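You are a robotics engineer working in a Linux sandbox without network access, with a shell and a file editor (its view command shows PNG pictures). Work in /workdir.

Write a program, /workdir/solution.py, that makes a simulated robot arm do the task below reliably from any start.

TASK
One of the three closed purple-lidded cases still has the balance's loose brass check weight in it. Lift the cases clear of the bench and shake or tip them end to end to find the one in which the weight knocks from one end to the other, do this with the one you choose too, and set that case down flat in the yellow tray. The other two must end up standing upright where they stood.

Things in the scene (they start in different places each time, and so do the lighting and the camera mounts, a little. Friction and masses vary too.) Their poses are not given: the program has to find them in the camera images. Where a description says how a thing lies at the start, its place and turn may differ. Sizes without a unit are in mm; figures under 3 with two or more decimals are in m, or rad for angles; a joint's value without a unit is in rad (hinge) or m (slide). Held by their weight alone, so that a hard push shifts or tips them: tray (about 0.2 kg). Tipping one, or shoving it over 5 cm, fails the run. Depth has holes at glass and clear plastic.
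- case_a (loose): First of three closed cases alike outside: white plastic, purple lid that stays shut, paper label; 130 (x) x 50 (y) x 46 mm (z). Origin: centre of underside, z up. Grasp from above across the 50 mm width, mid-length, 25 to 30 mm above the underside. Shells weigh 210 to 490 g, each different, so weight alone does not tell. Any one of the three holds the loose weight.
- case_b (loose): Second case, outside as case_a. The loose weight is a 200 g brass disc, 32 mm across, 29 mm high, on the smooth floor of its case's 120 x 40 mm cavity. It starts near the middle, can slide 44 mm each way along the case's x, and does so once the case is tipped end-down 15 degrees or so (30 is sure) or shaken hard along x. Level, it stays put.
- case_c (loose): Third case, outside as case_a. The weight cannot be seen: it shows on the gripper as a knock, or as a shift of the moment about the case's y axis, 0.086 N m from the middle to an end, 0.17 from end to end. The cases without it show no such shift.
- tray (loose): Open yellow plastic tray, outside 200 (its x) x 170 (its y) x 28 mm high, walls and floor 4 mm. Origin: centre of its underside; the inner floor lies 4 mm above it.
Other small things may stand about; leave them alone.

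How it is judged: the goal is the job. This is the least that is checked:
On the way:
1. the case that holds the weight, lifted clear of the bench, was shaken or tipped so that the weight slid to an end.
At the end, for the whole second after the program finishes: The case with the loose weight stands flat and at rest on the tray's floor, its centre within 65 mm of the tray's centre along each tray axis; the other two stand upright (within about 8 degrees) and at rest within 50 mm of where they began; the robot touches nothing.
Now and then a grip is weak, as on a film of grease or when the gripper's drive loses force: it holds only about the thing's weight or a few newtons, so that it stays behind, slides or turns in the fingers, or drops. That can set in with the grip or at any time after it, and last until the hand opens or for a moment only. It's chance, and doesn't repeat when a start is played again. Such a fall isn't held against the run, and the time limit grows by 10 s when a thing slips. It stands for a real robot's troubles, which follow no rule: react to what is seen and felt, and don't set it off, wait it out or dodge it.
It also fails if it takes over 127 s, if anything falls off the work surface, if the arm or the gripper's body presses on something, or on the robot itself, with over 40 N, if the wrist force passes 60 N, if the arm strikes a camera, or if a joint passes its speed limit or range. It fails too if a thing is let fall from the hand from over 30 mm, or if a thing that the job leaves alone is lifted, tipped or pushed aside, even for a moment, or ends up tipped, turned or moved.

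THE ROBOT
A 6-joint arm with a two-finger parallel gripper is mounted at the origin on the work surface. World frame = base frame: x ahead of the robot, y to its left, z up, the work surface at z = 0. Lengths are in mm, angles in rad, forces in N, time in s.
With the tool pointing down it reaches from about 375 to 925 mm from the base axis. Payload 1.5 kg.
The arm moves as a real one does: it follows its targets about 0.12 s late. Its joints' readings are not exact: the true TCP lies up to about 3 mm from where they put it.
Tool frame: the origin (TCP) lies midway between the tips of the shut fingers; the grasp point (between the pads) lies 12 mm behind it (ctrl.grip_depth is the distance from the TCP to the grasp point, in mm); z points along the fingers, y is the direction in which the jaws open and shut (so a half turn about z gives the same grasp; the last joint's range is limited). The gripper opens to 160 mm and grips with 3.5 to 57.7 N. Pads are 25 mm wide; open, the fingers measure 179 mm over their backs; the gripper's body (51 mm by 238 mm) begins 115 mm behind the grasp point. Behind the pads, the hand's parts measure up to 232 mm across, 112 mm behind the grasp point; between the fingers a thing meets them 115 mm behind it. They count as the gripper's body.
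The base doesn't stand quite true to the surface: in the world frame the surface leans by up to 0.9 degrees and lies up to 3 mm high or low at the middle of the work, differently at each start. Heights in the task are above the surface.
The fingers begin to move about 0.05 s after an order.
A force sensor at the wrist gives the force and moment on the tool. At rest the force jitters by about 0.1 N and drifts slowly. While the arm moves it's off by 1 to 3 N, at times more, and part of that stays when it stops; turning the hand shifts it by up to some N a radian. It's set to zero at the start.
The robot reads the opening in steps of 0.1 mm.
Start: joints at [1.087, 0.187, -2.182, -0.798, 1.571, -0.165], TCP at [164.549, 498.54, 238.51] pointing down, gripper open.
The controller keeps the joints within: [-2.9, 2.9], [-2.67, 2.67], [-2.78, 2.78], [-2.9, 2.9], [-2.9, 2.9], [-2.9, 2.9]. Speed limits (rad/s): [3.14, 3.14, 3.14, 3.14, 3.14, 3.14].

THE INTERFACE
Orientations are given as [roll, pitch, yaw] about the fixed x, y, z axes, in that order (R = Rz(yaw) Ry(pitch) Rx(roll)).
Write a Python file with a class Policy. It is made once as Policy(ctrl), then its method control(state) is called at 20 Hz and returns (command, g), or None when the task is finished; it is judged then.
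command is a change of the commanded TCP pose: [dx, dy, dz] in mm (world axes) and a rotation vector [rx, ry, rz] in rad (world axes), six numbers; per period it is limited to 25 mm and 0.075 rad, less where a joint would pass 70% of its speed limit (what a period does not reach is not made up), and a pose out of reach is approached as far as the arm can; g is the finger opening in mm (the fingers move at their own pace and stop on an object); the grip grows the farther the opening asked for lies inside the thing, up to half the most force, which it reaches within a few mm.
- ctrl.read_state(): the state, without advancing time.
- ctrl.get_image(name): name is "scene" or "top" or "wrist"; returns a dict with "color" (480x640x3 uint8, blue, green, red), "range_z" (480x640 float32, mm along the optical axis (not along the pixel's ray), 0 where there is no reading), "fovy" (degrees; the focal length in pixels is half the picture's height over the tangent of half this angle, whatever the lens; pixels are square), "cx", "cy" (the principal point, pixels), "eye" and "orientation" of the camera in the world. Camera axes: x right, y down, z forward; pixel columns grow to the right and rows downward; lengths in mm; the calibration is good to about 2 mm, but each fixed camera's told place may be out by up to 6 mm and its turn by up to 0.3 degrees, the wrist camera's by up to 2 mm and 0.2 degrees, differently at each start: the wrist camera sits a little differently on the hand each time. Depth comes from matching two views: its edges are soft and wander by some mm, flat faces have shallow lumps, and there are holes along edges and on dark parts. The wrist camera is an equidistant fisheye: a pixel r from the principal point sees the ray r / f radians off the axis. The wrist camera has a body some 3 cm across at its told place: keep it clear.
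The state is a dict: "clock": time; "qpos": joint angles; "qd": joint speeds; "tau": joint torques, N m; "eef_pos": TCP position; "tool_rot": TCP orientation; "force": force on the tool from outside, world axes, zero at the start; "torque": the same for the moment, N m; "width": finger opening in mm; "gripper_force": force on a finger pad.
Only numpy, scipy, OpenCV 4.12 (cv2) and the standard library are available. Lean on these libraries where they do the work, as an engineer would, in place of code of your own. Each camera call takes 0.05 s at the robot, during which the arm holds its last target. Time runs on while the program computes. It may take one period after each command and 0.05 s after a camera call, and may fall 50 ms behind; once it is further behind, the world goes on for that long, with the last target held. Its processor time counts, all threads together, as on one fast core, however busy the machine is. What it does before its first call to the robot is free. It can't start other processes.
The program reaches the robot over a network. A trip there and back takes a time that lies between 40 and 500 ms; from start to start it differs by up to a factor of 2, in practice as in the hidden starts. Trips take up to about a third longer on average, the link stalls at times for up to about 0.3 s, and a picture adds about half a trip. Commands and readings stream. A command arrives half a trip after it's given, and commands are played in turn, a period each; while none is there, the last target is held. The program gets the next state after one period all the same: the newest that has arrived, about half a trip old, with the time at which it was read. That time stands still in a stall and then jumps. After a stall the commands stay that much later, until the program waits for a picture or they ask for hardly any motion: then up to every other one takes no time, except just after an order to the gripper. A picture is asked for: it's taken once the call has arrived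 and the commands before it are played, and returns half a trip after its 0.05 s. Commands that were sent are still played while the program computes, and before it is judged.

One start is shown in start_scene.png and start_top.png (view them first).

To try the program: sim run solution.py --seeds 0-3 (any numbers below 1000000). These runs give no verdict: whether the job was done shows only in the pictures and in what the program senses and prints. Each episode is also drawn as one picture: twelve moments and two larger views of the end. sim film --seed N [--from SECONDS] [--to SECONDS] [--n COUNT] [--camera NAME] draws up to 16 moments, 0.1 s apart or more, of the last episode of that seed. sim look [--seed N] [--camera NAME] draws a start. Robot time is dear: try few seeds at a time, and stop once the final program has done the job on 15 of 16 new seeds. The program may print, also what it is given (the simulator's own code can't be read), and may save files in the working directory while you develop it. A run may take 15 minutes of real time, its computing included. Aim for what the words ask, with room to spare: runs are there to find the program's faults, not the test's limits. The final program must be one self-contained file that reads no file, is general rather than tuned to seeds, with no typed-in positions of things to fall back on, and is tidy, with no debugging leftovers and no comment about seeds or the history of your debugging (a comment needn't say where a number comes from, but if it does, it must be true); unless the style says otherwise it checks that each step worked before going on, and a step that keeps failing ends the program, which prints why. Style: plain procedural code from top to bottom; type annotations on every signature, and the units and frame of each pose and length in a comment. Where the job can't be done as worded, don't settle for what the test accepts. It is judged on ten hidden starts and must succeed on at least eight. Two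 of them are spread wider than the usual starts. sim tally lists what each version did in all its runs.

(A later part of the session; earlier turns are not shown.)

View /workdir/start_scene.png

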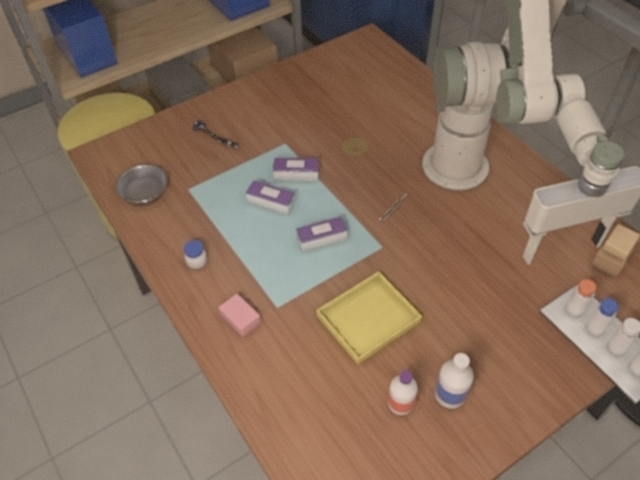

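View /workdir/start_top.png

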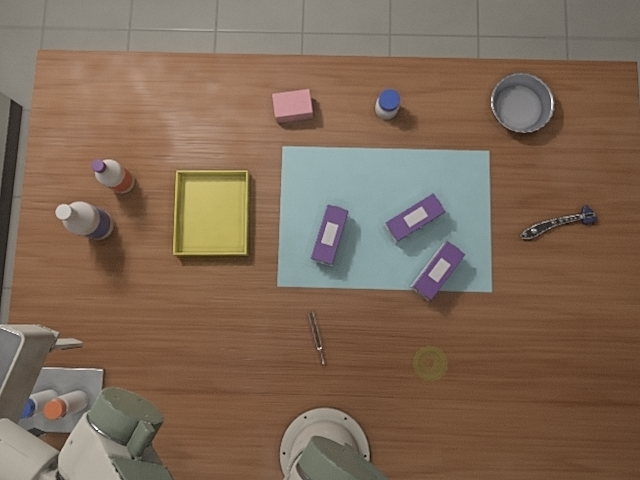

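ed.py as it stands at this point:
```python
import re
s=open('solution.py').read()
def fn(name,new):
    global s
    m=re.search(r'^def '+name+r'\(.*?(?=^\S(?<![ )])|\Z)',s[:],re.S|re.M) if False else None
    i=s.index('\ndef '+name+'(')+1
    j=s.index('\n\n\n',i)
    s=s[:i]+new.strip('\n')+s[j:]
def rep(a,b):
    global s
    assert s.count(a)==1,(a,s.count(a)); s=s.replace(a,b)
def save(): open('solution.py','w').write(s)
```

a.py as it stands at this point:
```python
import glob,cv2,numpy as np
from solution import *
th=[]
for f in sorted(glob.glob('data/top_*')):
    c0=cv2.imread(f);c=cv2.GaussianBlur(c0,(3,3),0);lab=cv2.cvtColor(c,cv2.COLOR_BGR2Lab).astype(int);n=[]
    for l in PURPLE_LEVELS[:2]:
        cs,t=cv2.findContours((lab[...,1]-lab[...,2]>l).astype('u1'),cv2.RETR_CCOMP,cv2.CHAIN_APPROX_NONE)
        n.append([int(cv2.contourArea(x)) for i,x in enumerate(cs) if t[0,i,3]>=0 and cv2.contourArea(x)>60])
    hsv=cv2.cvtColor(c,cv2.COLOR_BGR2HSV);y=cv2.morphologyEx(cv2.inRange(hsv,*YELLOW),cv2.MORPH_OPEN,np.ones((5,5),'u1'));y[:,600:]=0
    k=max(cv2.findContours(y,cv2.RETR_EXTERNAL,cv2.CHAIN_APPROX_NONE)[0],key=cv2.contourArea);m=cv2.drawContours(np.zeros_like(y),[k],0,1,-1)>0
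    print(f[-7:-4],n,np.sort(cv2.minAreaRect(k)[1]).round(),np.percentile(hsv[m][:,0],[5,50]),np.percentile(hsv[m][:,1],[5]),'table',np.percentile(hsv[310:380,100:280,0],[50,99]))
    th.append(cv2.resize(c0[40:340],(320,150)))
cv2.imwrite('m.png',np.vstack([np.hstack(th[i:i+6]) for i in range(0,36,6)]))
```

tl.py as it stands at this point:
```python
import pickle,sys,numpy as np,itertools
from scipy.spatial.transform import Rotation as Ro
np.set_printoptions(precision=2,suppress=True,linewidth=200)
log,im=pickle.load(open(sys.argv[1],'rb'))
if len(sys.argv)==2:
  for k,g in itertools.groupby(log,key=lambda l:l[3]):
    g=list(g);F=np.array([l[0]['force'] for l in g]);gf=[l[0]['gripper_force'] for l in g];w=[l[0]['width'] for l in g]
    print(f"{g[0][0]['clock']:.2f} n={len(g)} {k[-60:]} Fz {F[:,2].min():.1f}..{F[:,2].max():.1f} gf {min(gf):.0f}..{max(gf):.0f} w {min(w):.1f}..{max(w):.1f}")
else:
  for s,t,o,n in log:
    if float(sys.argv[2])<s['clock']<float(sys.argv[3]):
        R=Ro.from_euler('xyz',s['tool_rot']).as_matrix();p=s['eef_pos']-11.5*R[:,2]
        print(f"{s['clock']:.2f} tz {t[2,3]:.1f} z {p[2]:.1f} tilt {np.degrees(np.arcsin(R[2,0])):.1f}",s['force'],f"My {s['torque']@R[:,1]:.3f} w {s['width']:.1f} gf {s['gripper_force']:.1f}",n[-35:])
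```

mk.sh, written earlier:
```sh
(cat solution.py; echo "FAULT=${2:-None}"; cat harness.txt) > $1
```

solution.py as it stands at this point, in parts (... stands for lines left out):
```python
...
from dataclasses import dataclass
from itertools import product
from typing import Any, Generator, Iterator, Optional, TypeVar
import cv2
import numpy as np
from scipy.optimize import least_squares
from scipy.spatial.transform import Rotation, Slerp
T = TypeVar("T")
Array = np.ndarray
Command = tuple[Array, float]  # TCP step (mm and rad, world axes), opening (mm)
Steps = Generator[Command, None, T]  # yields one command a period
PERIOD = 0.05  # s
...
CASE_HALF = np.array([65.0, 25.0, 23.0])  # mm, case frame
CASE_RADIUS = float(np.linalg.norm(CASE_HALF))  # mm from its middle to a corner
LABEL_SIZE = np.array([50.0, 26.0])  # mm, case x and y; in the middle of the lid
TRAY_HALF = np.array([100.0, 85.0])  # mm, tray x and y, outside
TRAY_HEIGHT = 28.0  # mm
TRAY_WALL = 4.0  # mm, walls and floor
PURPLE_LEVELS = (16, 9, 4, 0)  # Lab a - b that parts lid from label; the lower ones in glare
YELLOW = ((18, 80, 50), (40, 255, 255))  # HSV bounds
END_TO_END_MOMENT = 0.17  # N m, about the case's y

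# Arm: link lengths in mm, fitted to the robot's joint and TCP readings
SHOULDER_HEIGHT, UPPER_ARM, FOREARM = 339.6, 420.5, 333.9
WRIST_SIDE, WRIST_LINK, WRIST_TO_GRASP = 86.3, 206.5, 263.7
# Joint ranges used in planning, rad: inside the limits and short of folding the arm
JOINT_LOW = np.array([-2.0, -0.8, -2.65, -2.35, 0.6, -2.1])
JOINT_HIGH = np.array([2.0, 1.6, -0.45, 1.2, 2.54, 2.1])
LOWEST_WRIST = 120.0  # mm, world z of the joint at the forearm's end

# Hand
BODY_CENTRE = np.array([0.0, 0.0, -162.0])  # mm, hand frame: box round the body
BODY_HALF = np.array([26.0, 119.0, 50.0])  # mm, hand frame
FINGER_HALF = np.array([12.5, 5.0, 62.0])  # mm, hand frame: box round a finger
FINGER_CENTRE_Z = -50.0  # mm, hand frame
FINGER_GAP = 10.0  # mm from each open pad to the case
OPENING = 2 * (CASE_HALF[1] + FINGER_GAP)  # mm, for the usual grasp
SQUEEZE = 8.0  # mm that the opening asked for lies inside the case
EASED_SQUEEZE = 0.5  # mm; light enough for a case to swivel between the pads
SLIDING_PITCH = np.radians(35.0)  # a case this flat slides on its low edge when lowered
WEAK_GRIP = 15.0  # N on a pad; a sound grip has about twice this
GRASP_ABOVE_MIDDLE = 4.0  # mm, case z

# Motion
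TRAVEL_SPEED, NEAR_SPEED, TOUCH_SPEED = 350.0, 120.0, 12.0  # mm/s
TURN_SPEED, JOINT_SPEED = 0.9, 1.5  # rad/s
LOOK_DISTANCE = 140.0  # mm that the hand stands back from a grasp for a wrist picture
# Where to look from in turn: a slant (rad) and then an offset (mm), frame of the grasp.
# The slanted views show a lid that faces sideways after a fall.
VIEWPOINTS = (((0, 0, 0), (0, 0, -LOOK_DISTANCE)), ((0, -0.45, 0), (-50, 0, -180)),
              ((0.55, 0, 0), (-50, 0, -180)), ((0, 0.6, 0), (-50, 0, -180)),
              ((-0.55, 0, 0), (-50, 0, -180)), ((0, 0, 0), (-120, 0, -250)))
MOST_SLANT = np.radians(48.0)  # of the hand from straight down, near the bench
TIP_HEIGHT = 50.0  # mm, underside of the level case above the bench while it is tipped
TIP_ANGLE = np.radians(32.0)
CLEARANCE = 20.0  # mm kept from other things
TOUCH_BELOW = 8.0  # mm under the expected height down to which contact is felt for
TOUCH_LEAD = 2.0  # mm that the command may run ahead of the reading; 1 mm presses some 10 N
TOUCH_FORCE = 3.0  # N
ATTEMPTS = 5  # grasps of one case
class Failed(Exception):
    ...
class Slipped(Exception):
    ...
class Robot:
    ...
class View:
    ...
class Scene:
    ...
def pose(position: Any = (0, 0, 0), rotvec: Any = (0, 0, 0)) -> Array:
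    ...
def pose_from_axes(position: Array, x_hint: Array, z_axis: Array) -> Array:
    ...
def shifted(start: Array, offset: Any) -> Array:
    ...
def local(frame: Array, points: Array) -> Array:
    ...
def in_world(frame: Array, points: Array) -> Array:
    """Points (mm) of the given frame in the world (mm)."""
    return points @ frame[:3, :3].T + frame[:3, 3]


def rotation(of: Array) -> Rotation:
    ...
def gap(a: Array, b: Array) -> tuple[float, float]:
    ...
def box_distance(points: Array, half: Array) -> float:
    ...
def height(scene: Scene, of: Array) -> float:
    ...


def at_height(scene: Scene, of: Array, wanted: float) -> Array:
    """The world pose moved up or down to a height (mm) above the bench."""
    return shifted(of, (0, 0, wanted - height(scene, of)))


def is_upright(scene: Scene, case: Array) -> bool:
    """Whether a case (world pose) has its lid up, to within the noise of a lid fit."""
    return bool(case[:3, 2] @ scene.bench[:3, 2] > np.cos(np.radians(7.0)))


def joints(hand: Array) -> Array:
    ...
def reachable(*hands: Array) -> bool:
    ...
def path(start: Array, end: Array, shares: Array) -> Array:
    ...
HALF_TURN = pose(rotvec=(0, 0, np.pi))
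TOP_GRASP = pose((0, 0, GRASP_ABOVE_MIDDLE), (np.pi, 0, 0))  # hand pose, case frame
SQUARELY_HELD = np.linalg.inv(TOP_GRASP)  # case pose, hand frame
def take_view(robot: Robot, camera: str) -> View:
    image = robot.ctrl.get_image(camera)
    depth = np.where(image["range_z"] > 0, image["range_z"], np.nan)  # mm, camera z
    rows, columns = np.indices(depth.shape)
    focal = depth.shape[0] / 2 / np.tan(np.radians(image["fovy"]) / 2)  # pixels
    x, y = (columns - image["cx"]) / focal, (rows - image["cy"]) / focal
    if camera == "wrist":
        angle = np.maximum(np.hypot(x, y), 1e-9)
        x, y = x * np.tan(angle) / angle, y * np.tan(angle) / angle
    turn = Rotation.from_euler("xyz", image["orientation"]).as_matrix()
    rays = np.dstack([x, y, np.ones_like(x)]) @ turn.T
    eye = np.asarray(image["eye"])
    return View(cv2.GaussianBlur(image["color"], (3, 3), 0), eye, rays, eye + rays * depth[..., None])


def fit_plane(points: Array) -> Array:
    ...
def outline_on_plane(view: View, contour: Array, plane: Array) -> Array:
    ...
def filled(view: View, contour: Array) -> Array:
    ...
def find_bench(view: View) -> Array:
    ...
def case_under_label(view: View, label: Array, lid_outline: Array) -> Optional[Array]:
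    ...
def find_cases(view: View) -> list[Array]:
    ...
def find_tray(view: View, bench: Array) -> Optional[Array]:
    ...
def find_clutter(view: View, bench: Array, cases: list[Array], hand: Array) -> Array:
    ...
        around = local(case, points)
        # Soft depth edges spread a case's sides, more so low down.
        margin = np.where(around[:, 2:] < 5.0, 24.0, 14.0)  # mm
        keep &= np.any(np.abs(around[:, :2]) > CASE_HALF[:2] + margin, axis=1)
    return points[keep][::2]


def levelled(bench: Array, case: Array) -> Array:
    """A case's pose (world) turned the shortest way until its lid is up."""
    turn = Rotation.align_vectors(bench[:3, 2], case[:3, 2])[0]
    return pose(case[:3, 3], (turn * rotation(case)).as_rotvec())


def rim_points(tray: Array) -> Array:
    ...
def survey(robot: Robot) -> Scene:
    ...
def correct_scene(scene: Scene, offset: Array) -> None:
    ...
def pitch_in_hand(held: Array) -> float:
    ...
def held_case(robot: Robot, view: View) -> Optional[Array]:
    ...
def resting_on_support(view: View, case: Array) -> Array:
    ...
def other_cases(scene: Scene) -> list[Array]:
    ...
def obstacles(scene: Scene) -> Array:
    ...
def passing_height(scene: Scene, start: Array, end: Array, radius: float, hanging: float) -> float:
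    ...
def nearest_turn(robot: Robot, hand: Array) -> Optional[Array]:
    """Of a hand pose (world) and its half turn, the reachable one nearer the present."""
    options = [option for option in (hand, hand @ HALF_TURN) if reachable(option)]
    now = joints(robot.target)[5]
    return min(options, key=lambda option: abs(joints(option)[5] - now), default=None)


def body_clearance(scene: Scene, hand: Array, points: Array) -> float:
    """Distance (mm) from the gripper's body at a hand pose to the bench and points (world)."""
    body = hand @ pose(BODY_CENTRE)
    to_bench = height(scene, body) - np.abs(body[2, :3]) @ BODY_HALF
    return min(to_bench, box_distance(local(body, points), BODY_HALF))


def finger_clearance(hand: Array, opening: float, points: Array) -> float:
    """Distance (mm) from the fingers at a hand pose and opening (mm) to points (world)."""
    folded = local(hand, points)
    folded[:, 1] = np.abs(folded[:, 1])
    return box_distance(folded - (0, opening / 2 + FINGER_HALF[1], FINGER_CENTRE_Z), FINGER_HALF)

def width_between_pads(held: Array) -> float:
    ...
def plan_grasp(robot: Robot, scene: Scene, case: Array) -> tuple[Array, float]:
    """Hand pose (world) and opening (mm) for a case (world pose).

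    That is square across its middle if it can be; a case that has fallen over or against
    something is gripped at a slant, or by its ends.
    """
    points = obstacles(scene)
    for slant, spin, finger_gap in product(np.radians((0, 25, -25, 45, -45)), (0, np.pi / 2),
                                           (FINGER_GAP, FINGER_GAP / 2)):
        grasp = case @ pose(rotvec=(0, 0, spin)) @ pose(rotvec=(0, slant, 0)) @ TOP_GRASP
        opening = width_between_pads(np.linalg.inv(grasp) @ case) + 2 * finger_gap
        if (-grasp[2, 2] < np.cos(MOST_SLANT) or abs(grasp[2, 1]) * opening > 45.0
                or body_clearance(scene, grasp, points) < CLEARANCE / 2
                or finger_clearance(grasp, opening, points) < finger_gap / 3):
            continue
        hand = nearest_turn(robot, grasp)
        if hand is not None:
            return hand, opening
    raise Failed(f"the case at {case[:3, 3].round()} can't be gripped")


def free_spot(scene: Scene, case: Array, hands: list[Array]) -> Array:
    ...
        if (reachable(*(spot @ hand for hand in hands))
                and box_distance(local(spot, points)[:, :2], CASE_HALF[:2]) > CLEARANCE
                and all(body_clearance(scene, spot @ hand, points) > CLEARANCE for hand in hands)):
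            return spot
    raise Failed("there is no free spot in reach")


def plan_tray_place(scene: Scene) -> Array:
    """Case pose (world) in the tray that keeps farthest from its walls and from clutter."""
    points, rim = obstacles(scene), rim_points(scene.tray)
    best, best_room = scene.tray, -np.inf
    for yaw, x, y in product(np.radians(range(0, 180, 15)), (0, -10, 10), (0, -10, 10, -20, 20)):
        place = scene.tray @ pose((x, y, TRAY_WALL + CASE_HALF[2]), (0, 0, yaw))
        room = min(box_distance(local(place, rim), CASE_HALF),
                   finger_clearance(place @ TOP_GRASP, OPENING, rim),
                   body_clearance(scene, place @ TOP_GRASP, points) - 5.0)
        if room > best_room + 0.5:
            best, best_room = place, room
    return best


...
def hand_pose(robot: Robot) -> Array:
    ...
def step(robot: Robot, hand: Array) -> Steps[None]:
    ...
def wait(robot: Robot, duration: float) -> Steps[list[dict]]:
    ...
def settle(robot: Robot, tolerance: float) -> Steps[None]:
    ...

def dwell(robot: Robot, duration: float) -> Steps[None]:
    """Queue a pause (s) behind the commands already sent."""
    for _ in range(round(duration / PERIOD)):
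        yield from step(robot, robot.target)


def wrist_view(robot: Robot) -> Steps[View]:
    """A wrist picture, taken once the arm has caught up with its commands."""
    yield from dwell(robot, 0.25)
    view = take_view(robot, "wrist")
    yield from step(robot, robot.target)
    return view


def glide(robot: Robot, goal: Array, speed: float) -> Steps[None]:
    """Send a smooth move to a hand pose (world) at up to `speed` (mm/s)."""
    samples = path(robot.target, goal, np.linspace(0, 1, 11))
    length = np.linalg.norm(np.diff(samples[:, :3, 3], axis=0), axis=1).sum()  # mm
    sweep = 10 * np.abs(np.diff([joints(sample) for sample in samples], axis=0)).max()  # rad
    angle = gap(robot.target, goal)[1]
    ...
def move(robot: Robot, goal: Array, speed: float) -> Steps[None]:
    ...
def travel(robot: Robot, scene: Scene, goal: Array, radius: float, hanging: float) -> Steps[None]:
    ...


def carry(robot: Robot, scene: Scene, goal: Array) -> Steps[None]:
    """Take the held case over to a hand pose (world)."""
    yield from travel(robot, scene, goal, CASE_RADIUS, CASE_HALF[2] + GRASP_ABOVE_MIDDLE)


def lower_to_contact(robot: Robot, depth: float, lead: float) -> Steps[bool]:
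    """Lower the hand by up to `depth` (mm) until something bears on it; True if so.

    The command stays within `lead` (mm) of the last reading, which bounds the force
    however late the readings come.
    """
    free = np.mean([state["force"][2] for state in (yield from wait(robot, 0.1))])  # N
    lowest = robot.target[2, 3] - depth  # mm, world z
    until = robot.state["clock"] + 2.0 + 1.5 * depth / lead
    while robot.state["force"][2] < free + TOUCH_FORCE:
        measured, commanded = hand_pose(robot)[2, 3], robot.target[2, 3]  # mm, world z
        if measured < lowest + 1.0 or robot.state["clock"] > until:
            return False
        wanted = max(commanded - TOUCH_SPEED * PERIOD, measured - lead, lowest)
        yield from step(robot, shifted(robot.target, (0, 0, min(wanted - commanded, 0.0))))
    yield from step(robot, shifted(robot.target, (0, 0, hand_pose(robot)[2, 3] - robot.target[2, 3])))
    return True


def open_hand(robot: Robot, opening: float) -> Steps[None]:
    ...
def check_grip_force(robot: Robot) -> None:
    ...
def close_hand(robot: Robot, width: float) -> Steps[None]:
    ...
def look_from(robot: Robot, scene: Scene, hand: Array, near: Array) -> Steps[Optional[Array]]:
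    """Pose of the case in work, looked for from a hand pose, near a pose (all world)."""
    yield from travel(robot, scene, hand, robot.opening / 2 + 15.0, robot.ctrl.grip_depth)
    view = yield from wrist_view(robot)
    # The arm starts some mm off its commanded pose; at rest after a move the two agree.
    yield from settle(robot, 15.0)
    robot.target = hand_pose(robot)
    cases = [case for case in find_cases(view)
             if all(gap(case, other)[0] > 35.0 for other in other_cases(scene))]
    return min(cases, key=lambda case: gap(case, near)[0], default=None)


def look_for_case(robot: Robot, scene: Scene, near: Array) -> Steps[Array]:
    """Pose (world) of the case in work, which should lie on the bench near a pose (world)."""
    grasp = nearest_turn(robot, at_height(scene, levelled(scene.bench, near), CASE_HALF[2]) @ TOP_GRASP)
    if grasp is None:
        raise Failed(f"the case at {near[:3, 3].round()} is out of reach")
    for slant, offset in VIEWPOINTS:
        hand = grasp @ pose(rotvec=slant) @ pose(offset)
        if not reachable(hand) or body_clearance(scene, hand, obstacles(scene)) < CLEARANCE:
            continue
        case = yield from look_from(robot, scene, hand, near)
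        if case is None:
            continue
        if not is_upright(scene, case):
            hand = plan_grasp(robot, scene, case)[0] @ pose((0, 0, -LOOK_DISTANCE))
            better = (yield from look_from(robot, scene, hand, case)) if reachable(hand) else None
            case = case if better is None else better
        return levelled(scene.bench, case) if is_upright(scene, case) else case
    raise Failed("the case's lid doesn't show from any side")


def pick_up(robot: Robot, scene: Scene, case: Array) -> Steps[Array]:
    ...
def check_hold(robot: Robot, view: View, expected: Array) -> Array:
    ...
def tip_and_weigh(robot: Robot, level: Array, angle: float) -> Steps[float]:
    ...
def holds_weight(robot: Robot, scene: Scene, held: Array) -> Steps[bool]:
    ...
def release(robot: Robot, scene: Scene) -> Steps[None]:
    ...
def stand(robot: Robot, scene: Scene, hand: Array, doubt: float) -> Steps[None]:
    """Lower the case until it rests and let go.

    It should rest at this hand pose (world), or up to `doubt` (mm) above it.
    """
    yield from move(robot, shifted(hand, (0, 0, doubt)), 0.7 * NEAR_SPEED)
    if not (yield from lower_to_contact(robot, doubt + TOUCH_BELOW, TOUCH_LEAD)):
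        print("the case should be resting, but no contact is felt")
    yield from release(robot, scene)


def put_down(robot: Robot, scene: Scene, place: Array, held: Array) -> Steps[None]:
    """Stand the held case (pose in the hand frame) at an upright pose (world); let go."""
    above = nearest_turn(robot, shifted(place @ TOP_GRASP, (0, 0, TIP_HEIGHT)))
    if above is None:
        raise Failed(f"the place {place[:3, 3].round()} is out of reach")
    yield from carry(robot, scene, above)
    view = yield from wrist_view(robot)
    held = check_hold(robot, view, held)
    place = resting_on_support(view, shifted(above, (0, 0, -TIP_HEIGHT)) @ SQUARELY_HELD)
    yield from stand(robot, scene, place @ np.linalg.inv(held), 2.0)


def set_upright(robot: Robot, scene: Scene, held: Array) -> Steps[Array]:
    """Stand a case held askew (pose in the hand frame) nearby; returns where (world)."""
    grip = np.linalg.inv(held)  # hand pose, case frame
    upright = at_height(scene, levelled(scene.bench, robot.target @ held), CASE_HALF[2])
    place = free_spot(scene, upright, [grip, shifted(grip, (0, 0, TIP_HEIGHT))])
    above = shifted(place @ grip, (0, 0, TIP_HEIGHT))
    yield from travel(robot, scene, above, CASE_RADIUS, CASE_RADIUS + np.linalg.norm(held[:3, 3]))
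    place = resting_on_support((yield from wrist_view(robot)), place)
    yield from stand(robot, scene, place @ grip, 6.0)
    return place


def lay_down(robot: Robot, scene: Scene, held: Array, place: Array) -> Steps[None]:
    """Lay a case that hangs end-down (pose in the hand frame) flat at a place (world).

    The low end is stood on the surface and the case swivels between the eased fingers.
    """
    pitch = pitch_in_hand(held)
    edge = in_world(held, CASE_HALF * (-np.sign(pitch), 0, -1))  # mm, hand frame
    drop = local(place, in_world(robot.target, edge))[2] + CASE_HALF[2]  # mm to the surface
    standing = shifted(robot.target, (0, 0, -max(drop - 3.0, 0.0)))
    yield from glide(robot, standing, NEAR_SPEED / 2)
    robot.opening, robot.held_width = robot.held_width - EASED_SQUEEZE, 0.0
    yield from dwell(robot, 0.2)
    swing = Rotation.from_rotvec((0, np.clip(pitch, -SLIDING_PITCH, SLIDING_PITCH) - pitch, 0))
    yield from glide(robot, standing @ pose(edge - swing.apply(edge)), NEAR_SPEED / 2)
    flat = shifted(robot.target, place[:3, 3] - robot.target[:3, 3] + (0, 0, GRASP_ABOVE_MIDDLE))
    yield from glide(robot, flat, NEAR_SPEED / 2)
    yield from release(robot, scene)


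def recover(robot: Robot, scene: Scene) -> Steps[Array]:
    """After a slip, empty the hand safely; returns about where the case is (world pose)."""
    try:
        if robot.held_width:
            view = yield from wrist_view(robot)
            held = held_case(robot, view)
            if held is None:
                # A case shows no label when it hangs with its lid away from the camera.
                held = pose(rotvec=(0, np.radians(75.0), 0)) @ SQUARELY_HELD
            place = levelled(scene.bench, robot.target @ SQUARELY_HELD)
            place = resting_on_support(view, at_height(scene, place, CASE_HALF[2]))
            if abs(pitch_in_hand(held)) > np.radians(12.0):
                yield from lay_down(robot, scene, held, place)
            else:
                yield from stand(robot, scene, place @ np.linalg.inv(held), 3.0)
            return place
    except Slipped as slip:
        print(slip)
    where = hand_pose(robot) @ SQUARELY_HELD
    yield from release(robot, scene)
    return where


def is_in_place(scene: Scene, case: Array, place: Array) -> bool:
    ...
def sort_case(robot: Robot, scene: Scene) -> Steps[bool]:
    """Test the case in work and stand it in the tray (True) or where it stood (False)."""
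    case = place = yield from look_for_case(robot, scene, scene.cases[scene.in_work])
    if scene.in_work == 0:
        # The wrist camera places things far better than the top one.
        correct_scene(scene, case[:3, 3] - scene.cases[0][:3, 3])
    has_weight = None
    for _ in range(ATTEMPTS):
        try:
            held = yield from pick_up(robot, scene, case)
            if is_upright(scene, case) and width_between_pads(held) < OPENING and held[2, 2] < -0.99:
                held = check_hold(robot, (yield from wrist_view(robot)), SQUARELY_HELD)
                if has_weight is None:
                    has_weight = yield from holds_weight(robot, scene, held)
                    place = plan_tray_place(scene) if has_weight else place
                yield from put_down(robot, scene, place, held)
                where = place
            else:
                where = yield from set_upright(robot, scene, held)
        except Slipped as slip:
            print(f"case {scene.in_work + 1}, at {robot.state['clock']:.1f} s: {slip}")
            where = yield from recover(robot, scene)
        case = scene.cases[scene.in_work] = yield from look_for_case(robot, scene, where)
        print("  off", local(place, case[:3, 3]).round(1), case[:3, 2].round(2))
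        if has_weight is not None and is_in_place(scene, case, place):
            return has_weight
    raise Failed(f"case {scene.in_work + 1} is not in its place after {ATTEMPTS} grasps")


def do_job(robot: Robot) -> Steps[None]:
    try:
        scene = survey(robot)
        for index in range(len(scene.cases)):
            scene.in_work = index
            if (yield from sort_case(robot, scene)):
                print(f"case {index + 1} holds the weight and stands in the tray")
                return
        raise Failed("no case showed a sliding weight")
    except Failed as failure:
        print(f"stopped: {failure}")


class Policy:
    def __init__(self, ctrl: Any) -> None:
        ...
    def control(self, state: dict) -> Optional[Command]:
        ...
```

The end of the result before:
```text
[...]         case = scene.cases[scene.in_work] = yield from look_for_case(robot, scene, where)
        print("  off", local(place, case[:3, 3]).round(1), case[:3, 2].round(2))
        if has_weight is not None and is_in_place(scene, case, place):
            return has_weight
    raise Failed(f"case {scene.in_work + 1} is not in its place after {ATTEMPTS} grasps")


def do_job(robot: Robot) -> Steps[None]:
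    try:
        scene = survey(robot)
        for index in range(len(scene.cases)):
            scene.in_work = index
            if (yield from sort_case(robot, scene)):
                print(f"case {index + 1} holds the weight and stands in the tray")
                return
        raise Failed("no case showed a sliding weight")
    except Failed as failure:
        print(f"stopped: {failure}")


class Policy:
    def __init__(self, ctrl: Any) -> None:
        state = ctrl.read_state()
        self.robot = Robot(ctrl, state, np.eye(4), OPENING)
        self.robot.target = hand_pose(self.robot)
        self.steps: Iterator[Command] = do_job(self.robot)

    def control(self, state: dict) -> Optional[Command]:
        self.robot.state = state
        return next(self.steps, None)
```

```bash
cd /workdir; cat > e5.py <<'E'
import ed
from ed import fn,rep,save
ed.s=ed.s.replace('in_world(','in_parent(')
rep('''"""Points (mm) of the given frame in the world (mm)."""''','''"""Points (mm) of the given frame in that frame's parent (mm)."""''')
rep("-2.65, -2.35","-2.74, -2.35")
rep("((18, 80, 50), (40","((17, 70, 50), (40")
rep('''FINGER_HALF =''','''CAMERA_CENTRE = np.array([70.0, 0.0, -186.0])  # mm, hand frame
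CAMERA_RADIUS = 25.0  # mm
FINGER_HALF =''')
fn('body_clearance','''
def body_clearance(scene: Scene, hand: Array, points: Array) -> float:
    """Distance (mm) from the body and camera of a hand to the bench and points (all world)."""
    body, camera = hand @ pose(BODY_CENTRE), hand @ pose(CAMERA_CENTRE)
    return min(height(scene, body) - np.abs(body[2, :3]) @ BODY_HALF,
               box_distance(local(body, points), BODY_HALF),
               box_distance(local(camera, points), np.zeros(3)) - CAMERA_RADIUS)
''')
fn('plan_tray_place','''
def plan_tray_place(robot: Robot, scene: Scene) -> Array:
    """Case pose (world) in the tray that keeps farthest from its walls and from clutter."""
    points, rim = obstacles(scene), rim_points(scene.tray)
    offsets = (0, -10, 10, -20, 20)  # mm, tray x and y
    best, best_room = None, 0.0
    for yaw, x, y in product(np.radians(range(0, 180, 15)), offsets, offsets):
        place = scene.tray @ pose((x, y, TRAY_WALL + CASE_HALF[2]), (0, 0, yaw))
        hand = place @ TOP_GRASP
        room = min(box_distance(local(place, rim), CASE_HALF),
                   finger_clearance(hand, OPENING, rim),
                   body_clearance(scene, hand, points) - 5.0)
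        if room > best_room + 0.5 and above_place(robot, place) is not None:
            best, best_room = place, room
    if best is None:
        raise Failed("no place in the tray is in reach and clear")
    return best
''')
rep('''def body_clearance(''','''def above_place(robot: Robot, place: Array) -> Optional[Array]:
    """Hand pose (world) that holds a case lifted over a place (world), if in reach."""
    return nearest_turn(robot, shifted(place @ TOP_GRASP, (0, 0, TIP_HEIGHT)))


def body_clearance(''')
rep("above = nearest_turn(robot, shifted(place @ TOP_GRASP, (0, 0, TIP_HEIGHT)))","above = above_place(robot, place)")
fn('wrist_view','''
def wrist_view(robot: Robot) -> Steps[View]:
    """A wrist picture, taken once the arm has caught up with its commands."""
    yield from dwell(robot, 0.25)
    view = take_view(robot, "wrist")
    yield from step(robot, robot.target)
    yield from settle(robot, 15.0)
    return view
''')
rep('''    yield from settle(robot, 15.0)
    robot.target = hand_pose(robot)''','''    robot.target = hand_pose(robot)''')
fn('lower_to_contact','''
def lower_to_contact(robot: Robot, depth: float) -> Steps[bool]:
    """Lower the hand by up to `depth` (mm) until something bears on it; True if so.

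    The command stays close to the last reading, which bounds the force however late
    the readings come.
    """
    free = np.mean([state["force"][2] for state in (yield from wait(robot, 0.1))])  # N
    lowest = robot.target[2, 3] - depth  # mm, world z
    until = robot.state["clock"] + 2.0 + 1.5 * depth / TOUCH_LEAD
    while True:
        measured, commanded = hand_pose(robot)[2, 3], robot.target[2, 3]  # mm, world z
        if robot.state["force"][2] > free + TOUCH_FORCE:
            yield from step(robot, shifted(robot.target, (0, 0, measured - commanded)))
            return True
        if measured < lowest + 1.0 or robot.state["clock"] > until:
            return False
        wanted = max(commanded - TOUCH_SPEED * PERIOD, measured - TOUCH_LEAD, lowest)
        yield from step(robot, shifted(robot.target, (0, 0, min(wanted - commanded, 0.0))))
''')
rep("doubt + TOUCH_BELOW, TOUCH_LEAD)","doubt + TOUCH_BELOW)")
rep('''    yield from glide(robot, flat, NEAR_SPEED / 2)
''','''    yield from glide(robot, flat, NEAR_SPEED / 2)
    yield from dwell(robot, 0.25)
''')
rep('''    flat = shifted(robot.target, place[:3, 3] - robot.target[:3, 3] + (0, 0, GRASP_ABOVE_MIDDLE))
''','''    flat = shifted(robot.target, (place @ TOP_GRASP)[:3, 3] - robot.target[:3, 3])
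''')
rep('''    return View(cv2.GaussianBlur(image["color"], (3, 3), 0), eye, rays, eye + rays * depth[..., None])''','''    color = cv2.GaussianBlur(image["color"], (3, 3), 0)
    return View(color, eye, rays, eye + rays * depth[..., None])''')
rep('''    grasp = nearest_turn(robot, at_height(scene, levelled(scene.bench, near), CASE_HALF[2]) @ TOP_GRASP)''','''    grasp = nearest_turn(robot, flat_on_bench(scene, near) @ TOP_GRASP)''')
rep('''at_height(scene, levelled(scene.bench, robot.target @ held), CASE_HALF[2])''','''flat_on_bench(scene, robot.target @ held)''')
rep('''            place = levelled(scene.bench, robot.target @ SQUARELY_HELD)
            place = resting_on_support(view, at_height(scene, place, CASE_HALF[2]))
''','''            place = resting_on_support(view, flat_on_bench(scene, robot.target @ SQUARELY_HELD))
''')
i=ed.s.index('def levelled(');j=ed.s.index('\n\n\n',i);lv=ed.s[i:j];ed.s=ed.s[:i]+ed.s[j+3:]
rep('def is_upright(',lv+'''


def flat_on_bench(scene: Scene, case: Array) -> Array:
    """A case's pose (world), turned lid up and brought down onto the bench."""
    return at_height(scene, levelled(scene.bench, case), CASE_HALF[2])


def is_upright(''')
rep('''            if is_upright(scene, case) and width_between_pads(held) < OPENING and held[2, 2] < -0.99:
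''','''            if is_upright(scene, case) and np.allclose(np.abs(held), np.abs(SQUARELY_HELD)):
''')
rep("plan_tray_place(scene) if","plan_tray_place(robot, scene) if")
rep('''        print("  off", local(place, case[:3, 3]).round(1), case[:3, 2].round(2))
''','')
rep('''is_in_place(scene, case, place):
            return''','''is_in_place(scene, case, place):
            print(f"case {scene.in_work + 1}: stands {gap(case, place)[0]:.0f} mm from its place")
            return''')
rep('''    image = robot.ctrl.get_image(camera)
''','''    """A picture from a camera, with each pixel's ray and point (mm) in the world."""
    image = robot.ctrl.get_image(camera)
''')
rep('''def do_job(robot: Robot) -> Steps[None]:
''','''def do_job(robot: Robot) -> Steps[None]:
    """Work through the cases, nearest the tray first, until the weight is found."""
''')
save()
E
python3 e5.py; awk 'length>100' solution.py; python3 -m pyflakes solution.py 2>&1 | head; sh mk.sh dev.py; for s in 108 115 117 134 135 129; do sim run dev.py --seeds $s-$s; done
```

```text
seed 108: ran (51.53 s, 0.71 s of it while the program computed)
  peaks (forces smoothed over 0.04 s; joint_speed as a share of its limit): {'wrist_N': 12.29, 'joint_speed': 0.46}
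  printed:
    data/run_9721556_8501.pkl
    case 1, at 7.4 s: the case is out of the fingers
    case 1: the moment shifted by 0.009 N m
    case 1: stands 2 mm from its place
    case 2: the moment shifted by 0.175 N m
    case 2: stands 2 mm from its place
    case 2 holds the weight and stands in the tray
seed 108 drawn, picture: /workdir/pics/film_22_108.png
1 run
seed 115: ran (74.3 s, 0.61 s of it while the program computed)
  peaks (forces smoothed over 0.04 s; joint_speed as a share of its limit): {'wrist_N': 13.64, 'joint_speed': 0.46}
  printed:
    data/run_9425534_8568.pkl
    case 1: the moment shifted by -0.003 N m
    case 1: stands 3 mm from its place
    case 2: the moment shifted by 0.002 N m
    case 2: stands 3 mm from its place
    case 3: the moment shifted by 0.186 N m
    case 3: stands 3 mm from its place
    case 3 holds the weight and stands in the tray
seed 115 drawn, picture: /workdir/pics/film_23_115.png
1 run
seed 117: ran (70.21 s, 0.86 s of it while the program computed)
  peaks (forces smoothed over 0.04 s; joint_speed as a share of its limit): {'wrist_N': 13.44, 'joint_speed': 0.46}
  printed:
    data/run_2106920_8645.pkl
    case 1: the moment shifted by -0.011 N m
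    case 1: stands 2 mm from its place
    case 2: the moment shifted by 0.012 N m
    case 2: stands 2 mm from its place
    case 3: the moment shifted by 0.166 N m
    case 3: stands 3 mm from its place
    case 3 holds the weight and stands in the tray
seed 117 drawn, picture: /workdir/pics/film_24_117.png
1 run
seed 134: ran (25.47 s, 0.58 s of it while the program computed)
  peaks (forces smoothed over 0.04 s; joint_speed as a share of its limit): {'wrist_N': 11.46, 'joint_speed': 0.46}
  printed:
    data/run_3422727_8717.pkl
    case 1: the moment shifted by 0.160 N m
    case 1: stands 3 mm from its place
    case 1 holds the weight and stands in the tray
seed 134 drawn, picture: /workdir/pics/film_25_134.png
1 run
seed 135: ran (74.75 s, 1.03 s of it while the program computed)
  peaks (forces smoothed over 0.04 s; joint_speed as a share of its limit): {'wrist_N': 11.89, 'joint_speed': 0.47}
  printed:
    data/run_14515120_8745.pkl
    case 1: the moment shifted by 0.014 N m
    case 1: stands 2 mm from its place
    case 2: the moment shifted by -0.003 N m
    case 2: stands 2 mm from its place
    case 3: the moment shifted by 0.173 N m
    case 3: stands 3 mm from its place
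    case 3 holds the weight and stands in the tray
seed 135 drawn, picture: /workdir/pics/film_26_135.png
1 run
seed 129: ran (70.09 s, 1.07 s of it while the program computed)
  peaks (forces smoothed over 0.04 s; joint_speed as a share of its limit): {'wrist_N': 17.27, 'joint_speed': 0.45}
  printed:
    data/run_14032108_8827.pkl
    case 1: the moment shifted by 0.006 N m
    case 1: stands 2 mm from its place
    case 2: the moment shifted by 0.005 N m
    case 2: stands 2 mm from its place
    case 3: the moment shifted by 0.176 N m
    case 3: stands 3 mm from its place
    case 3 holds the weight and stands in the tray
seed 129 drawn, picture: /workdir/pics/film_27_129.png
1 run
```

```bash
cd /workdir; cat > chk.py <<'E'
import pickle,sys,numpy as np
from solution import *
np.set_printoptions(precision=1,suppress=True,linewidth=200)
class C:
    grip_depth=11.5
    def get_image(s,n): return s.i
c=C()
for f in sys.argv[1:]:
    log,im=pickle.load(open(f,'rb'))
    r=Robot(c,log[0][0],np.eye(4),70);r.target=hand_pose(r);c.i=im[0][1];sc=survey(r)
    c.i=im[1][1];w=min(find_cases(take_view(r,'wrist')),key=lambda x:gap(x,sc.cases[0])[0]);d=w[:3,3]-sc.cases[0][:3,3];correct_scene(sc,d)
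    P=sc.clutter;res={'body':[], 'finger':[], 'case':[],'low':[]}
    for st,t,o,n in log[10:]:
        r.state=st;h=hand_pose(r)
        sc.in_work=int(np.argmin([gap(x,h)[0] for x in sc.cases])) if st['width']>52 else sc.in_work
        Q=obstacles(sc) if gap(h,sc.tray)[0]>120 or st['width']<52 else P
        res['body'].append((body_clearance(sc,h,Q),st['clock']));res['finger'].append((finger_clearance(h,st['width'],Q),st['clock']))
        if 48<st['width']<52:
            k=h@SQUARELY_HELD;res['case'].append((box_distance(local(k,Q),CASE_HALF),st['clock']))
            if 'tip_and' in n: res['low'].append((height(sc,k)-np.abs(sc.bench[:3,2]@k[:3,:3])@CASE_HALF,st['clock']))
    q=np.array([l[0]['qpos'] for l in log]);tilt=[np.degrees(np.arcsin(Rotation.from_euler('xyz',l[0]['tool_rot']).apply([1,0,0])@sc.bench[:3,2])) for l in log]
    print(f,d,{k:np.array(min(v)) for k,v in res.items()},'q',np.abs(q).max(0).round(2).tolist(),'tilt',round(min(tilt),1),round(max(tilt),1))
E
python3 chk.py data/run_*_8[5-8]??.pkl | sed 's/array//g'; python3 -c "
import cv2,numpy as np
im=[cv2.imread(f'pics/film_{a}.png')[675:] for a in ['22_108','23_115','24_117','25_134','26_135','27_129']]
cv2.imwrite('m.png',cv2.resize(np.vstack([np.hstack(im[i:i+2]) for i in (0,2,4)]),None,fx=.8,fy=.8))"
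```

View /workdir/m.png

```text
data/run_14032108_8827.pkl [ 1.7  1.3 -7. ] {'body': ([91.1, 50.5]), 'finger': ([27.7, 45.5]), 'case': ([22.9, 62. ]), 'low': ([15.1, 57.5])} q [1.09, 1.07, 2.56, 2.18, 2.12, 1.3] tilt -32.1 32.1
data/run_14515120_8745.pkl [  2.7   6.7 -11.1] {'body': ([60.4, 71.2]), 'finger': ([33.5, 66. ]), 'case': ([18.2, 66. ]), 'low': ([14.9, 60.6])} q [1.09, 1.14, 2.44, 2.3, 1.95, 1.02] tilt -32.2 32.0
data/run_2106920_8645.pkl [ 2.8 -0.8 -1.5] {'body': ([94.4, 49.9]), 'finger': ([27.6, 45.3]), 'case': ([21.6, 61.5]), 'low': ([17.4, 14.8])} q [1.09, 1.09, 2.57, 2.32, 2.09, 1.51] tilt -32.0 32.1
data/run_3422727_8717.pkl [0.1 9.7 4.9] {'body': ([94. ,  7.2]), 'finger': ([36.9, 22.8]), 'case': ([23.2, 18.6]), 'low': ([17.8, 14.8])} q [1.09, 1.09, 2.38, 2.28, 1.98, 0.76] tilt -32.1 32.0
data/run_9425534_8568.pkl [ 7.1  1.4 -7.9] {'body': ([91.8, 28.2]), 'finger': ([13.3, 28.1]), 'case': ([20.1, 65.8]), 'low': ([15.8, 60.2])} q [1.09, 1.12, 2.39, 2.33, 1.99, 0.95] tilt -32.0 32.1
data/run_9721556_8501.pkl [-4.9  3.7  2.6] {'body': ([92.6, 32.1]), 'finger': ([37.7, 48.9]), 'case': ([23.6, 44.8]), 'low': ([17.5, 40. ])} q [1.09, 1.14, 2.67, 2.35, 2.13, 1.42] tilt -32.0 32.2
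```

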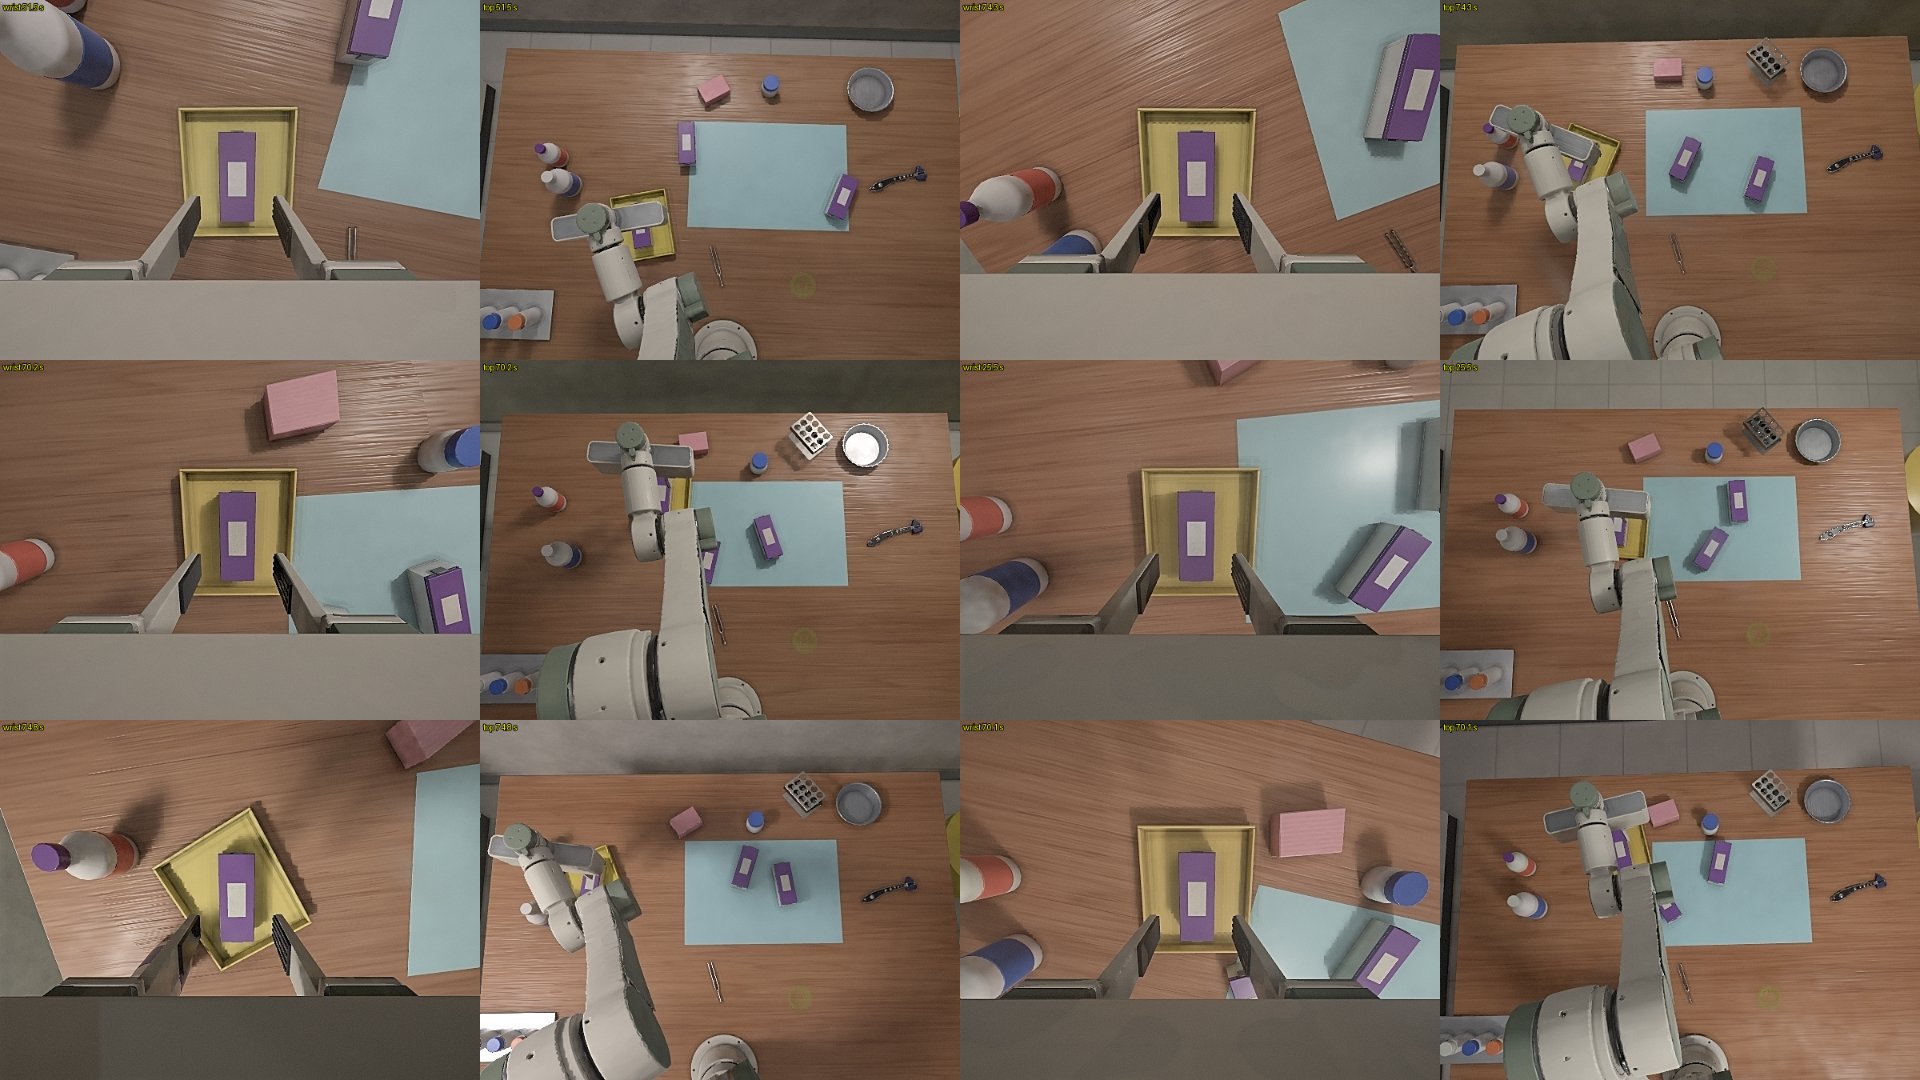

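```bash
cd /workdir; sed -i 's/^TIP_HEIGHT = 50.0/TIP_HEIGHT = 56.0/' solution.py; sed -i 's/s.w-0.15/s.w+0.05/' harness.txt; cat >> harness.txt <<'E'
_ld=lay_down
def lay_down(r,sc,held,place):
    print('LAY',np.degrees(pitch_in_hand(held)).round(),held[:3,3].round()); yield from _ld(r,sc,held,place)
E
sh mk.sh f1.py "(400,'tip_and_weigh',18)"; sh mk.sh f2.py "(400,'tip_and_weigh',80)"; sim run f1.py --seeds 134-134; sim run f2.py --seeds 134-134
```

```text
seed 134: ran (33.84 s, 0.48 s of it while the program computed)
  peaks (forces smoothed over 0.04 s; joint_speed as a share of its limit): {'wrist_N': 7.9, 'joint_speed': 0.46}
  printed:
    data/run_3422727_8948.pkl
    INJECT (400, 'tip_and_weigh', 18) 10.575
    case 1, at 12.0 s: the case is out of the fingers
    case 1: the moment shifted by 0.178 N m
    case 1: stands 4 mm from its place
    case 1 holds the weight and stands in the tray
seed 134 drawn, picture: /workdir/pics/film_28_134.png
1 run
seed 134: ran (61.1 s, 0.44 s of it while the program computed)
  peaks (forces smoothed over 0.04 s; joint_speed as a share of its limit): {'wrist_N': 20.03, 'joint_speed': 0.46}
  printed:
    data/run_3422727_8989.pkl
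    INJECT (400, 'tip_and_weigh', 80) 13.4833
    case 1, at 16.1 s: the grip is weak
    LAY -62.0 [-13.   0.   8.]
    case 1: the moment shifted by 0.167 N m
    case 1: stands 4 mm from its place
    case 1 holds the weight and stands in the tray
seed 134 drawn, picture: /workdir/pics/film_29_134.png
1 run
```

```bash
cd /workdir; python3 tl.py data/run_3422727_8989.pkl | sed -n 20,50p; sim film --seed 134 --from 15 --to 24 --n 12 --camera wrist
```

```text
14.45 n=22 holds_weight/tip_and_weigh/move/glide Fz -6.8..-5.1 gf 4..4 w 49.9..49.9
15.58 n=10 holds_weight/tip_and_weigh/move/settle Fz -6.0..-5.3 gf 4..4 w 49.9..49.9
16.07 n=5 recover/wrist_view/dwell Fz -5.7..-5.3 gf 4..4 w 49.9..49.9
16.33 n=1 recover/wrist_view Fz -5.7..-5.7 gf 4..4 w 49.9..49.9
16.85 n=3 recover/lay_down/lay_down/glide Fz -5.3..-5.2 gf 4..4 w 49.9..49.9
16.97 n=4 recover/lay_down/lay_down/dwell Fz -5.3..-4.9 gf 4..4 w 49.9..49.9
17.18 n=49 recover/lay_down/lay_down/glide Fz -6.3..20.5 gf 4..11 w 49.9..50.1
19.64 n=5 recover/lay_down/lay_down/dwell Fz 17.9..18.7 gf 10..10 w 50.1..50.2
19.91 n=10 recover/lay_down/lay_down/release/open_hand Fz -1.1..17.9 gf 0..10 w 50.1..67.8
20.41 n=15 recover/lay_down/lay_down/release/glide Fz -2.3..0.6 gf 0..0 w 69.4..69.9
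21.13 n=2 look_for_case/look_from/travel/glide Fz -1.2..3.7 gf 0..0 w 69.9..69.9
21.24 n=5 look_for_case/look_from/wrist_view/dwell Fz -2.5..1.5 gf 0..0 w 69.9..69.9
21.51 n=1 look_for_case/look_from/wrist_view Fz 2.0..2.0 gf 0..0 w 69.9..69.9
21.94 n=43 look_for_case/look_from/travel/glide Fz -0.5..0.8 gf 0..0 w 69.9..69.9
24.06 n=5 look_for_case/look_from/wrist_view/dwell Fz 0.1..0.7 gf 0..0 w 69.9..69.9
24.34 n=1 look_for_case/look_from/wrist_view Fz 0.1..0.1 gf 0..0 w 69.9..69.9
24.72 n=12 pick_up/glide Fz 0.2..2.6 gf 0..0 w 69.9..69.9
25.37 n=15 pick_up/move/glide Fz -0.9..1.7 gf 0..0 w 69.9..69.9
26.11 n=9 pick_up/move/settle Fz -0.2..0.5 gf 0..0 w 69.9..69.9
26.57 n=9 pick_up/close_hand Fz 0.5..0.9 gf 0..0 w 59.0..69.9
27.02 n=4 pick_up/close_hand/wait Fz -0.2..2.9 gf 11..29 w 49.8..49.9
27.23 n=15 pick_up/glide Fz -7.3..1.8 gf 29..29 w 49.8..49.8
27.96 n=73 set_upright/travel/glide Fz -7.4..-2.6 gf 29..29 w 49.8..49.8
31.57 n=5 set_upright/wrist_view/dwell Fz -6.2..-2.1 gf 29..29 w 49.8..49.8
31.86 n=1 set_upright/wrist_view Fz -5.7..-5.7 gf 29..29 w 49.8..49.8
32.37 n=18 set_upright/stand/move/glide Fz -6.1..-5.1 gf 29..29 w 49.8..49.8
33.26 n=7 set_upright/stand/move/settle Fz -6.4..-5.8 gf 29..29 w 49.8..49.8
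33.61 n=2 set_upright/stand/lower_to_contact/wait Fz -6.2..-5.8 gf 29..29 w 49.8..49.8
33.72 n=74 set_upright/stand/lower_to_contact Fz -6.3..-2.1 gf 29..29 w 49.8..49.8
37.42 n=9 set_upright/stand/release/open_hand Fz -2.5..0.2 gf 0..29 w 49.8..64.6
37.86 n=15 set_upright/stand/release/glide Fz -2.7..-0.1 gf 0..0 w 68.1..69.9
picture: /workdir/pics/part_2_134.png
```

View /workdir/pics/part_2_134.png

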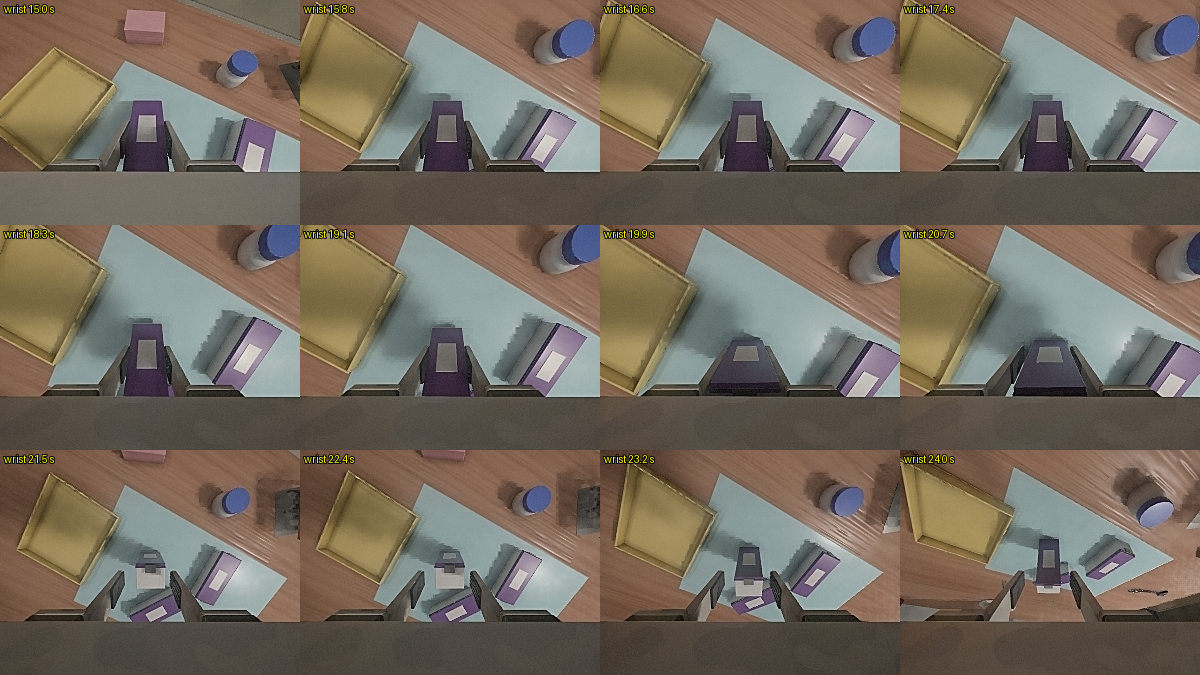

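```bash
cd /workdir; cat > e6.py <<'E'
from ed import fn,rep,save
rep("np.radians(35.0)  # a case","np.radians(25.0)  # a case")
rep('''    yield from glide(robot, standing @ pose(edge - swing.apply(edge)), NEAR_SPEED / 2)
''','''    pressed = shifted(standing, (0, 0, -EDGE_PRESS))
    yield from glide(robot, pressed, NEAR_SPEED / 2)
    yield from glide(robot, pressed @ pose(edge - swing.apply(edge)), NEAR_SPEED / 2)
''')
rep('''SLIDING_PITCH =''','''EDGE_PRESS = 7.0  # mm that the eased hand sinks so that a hanging case's edge takes hold
SLIDING_PITCH =''')
save()
E
python3 e6.py; sed -i 's/s.w+0.05/s.w+0.03/' harness.txt; sh mk.sh f1.py "(400,'tip_and_weigh',20)"; sh mk.sh f2.py "(400,'tip_and_weigh',80)"; sim run f1.py --seeds 134-134; sim run f2.py --seeds 134-134
```

```text
seed 134: ran (38.08 s, 0.84 s of it while the program computed)
  peaks (forces smoothed over 0.04 s; joint_speed as a share of its limit): {'wrist_N': 17.86, 'joint_speed': 0.46}
  printed:
    data/run_3422727_9092.pkl
    INJECT (400, 'tip_and_weigh', 20) 10.6667
    case 1, at 12.8 s: the grip is weak
    LAY -28.0 [-1.  0.  7.]
    case 1: the moment shifted by 0.190 N m
    case 1: stands 2 mm from its place
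    case 1 holds the weight and stands in the tray
seed 134 drawn, picture: /workdir/pics/film_30_134.png
1 run
seed 134: ran (41.93 s, 0.61 s of it while the program computed)
  peaks (forces smoothed over 0.04 s; joint_speed as a share of its limit): {'wrist_N': 20.62, 'joint_speed': 0.46}
  printed:
    data/run_3422727_9135.pkl
    INJECT (400, 'tip_and_weigh', 80) 13.675
    case 1, at 16.4 s: the grip is weak
    LAY -48.0 [-8.  0.  7.]
    case 1: the moment shifted by 0.168 N m
    case 1: stands 3 mm from its place
    case 1 holds the weight and stands in the tray
seed 134 drawn, picture: /workdir/pics/film_31_134.png
1 run
```

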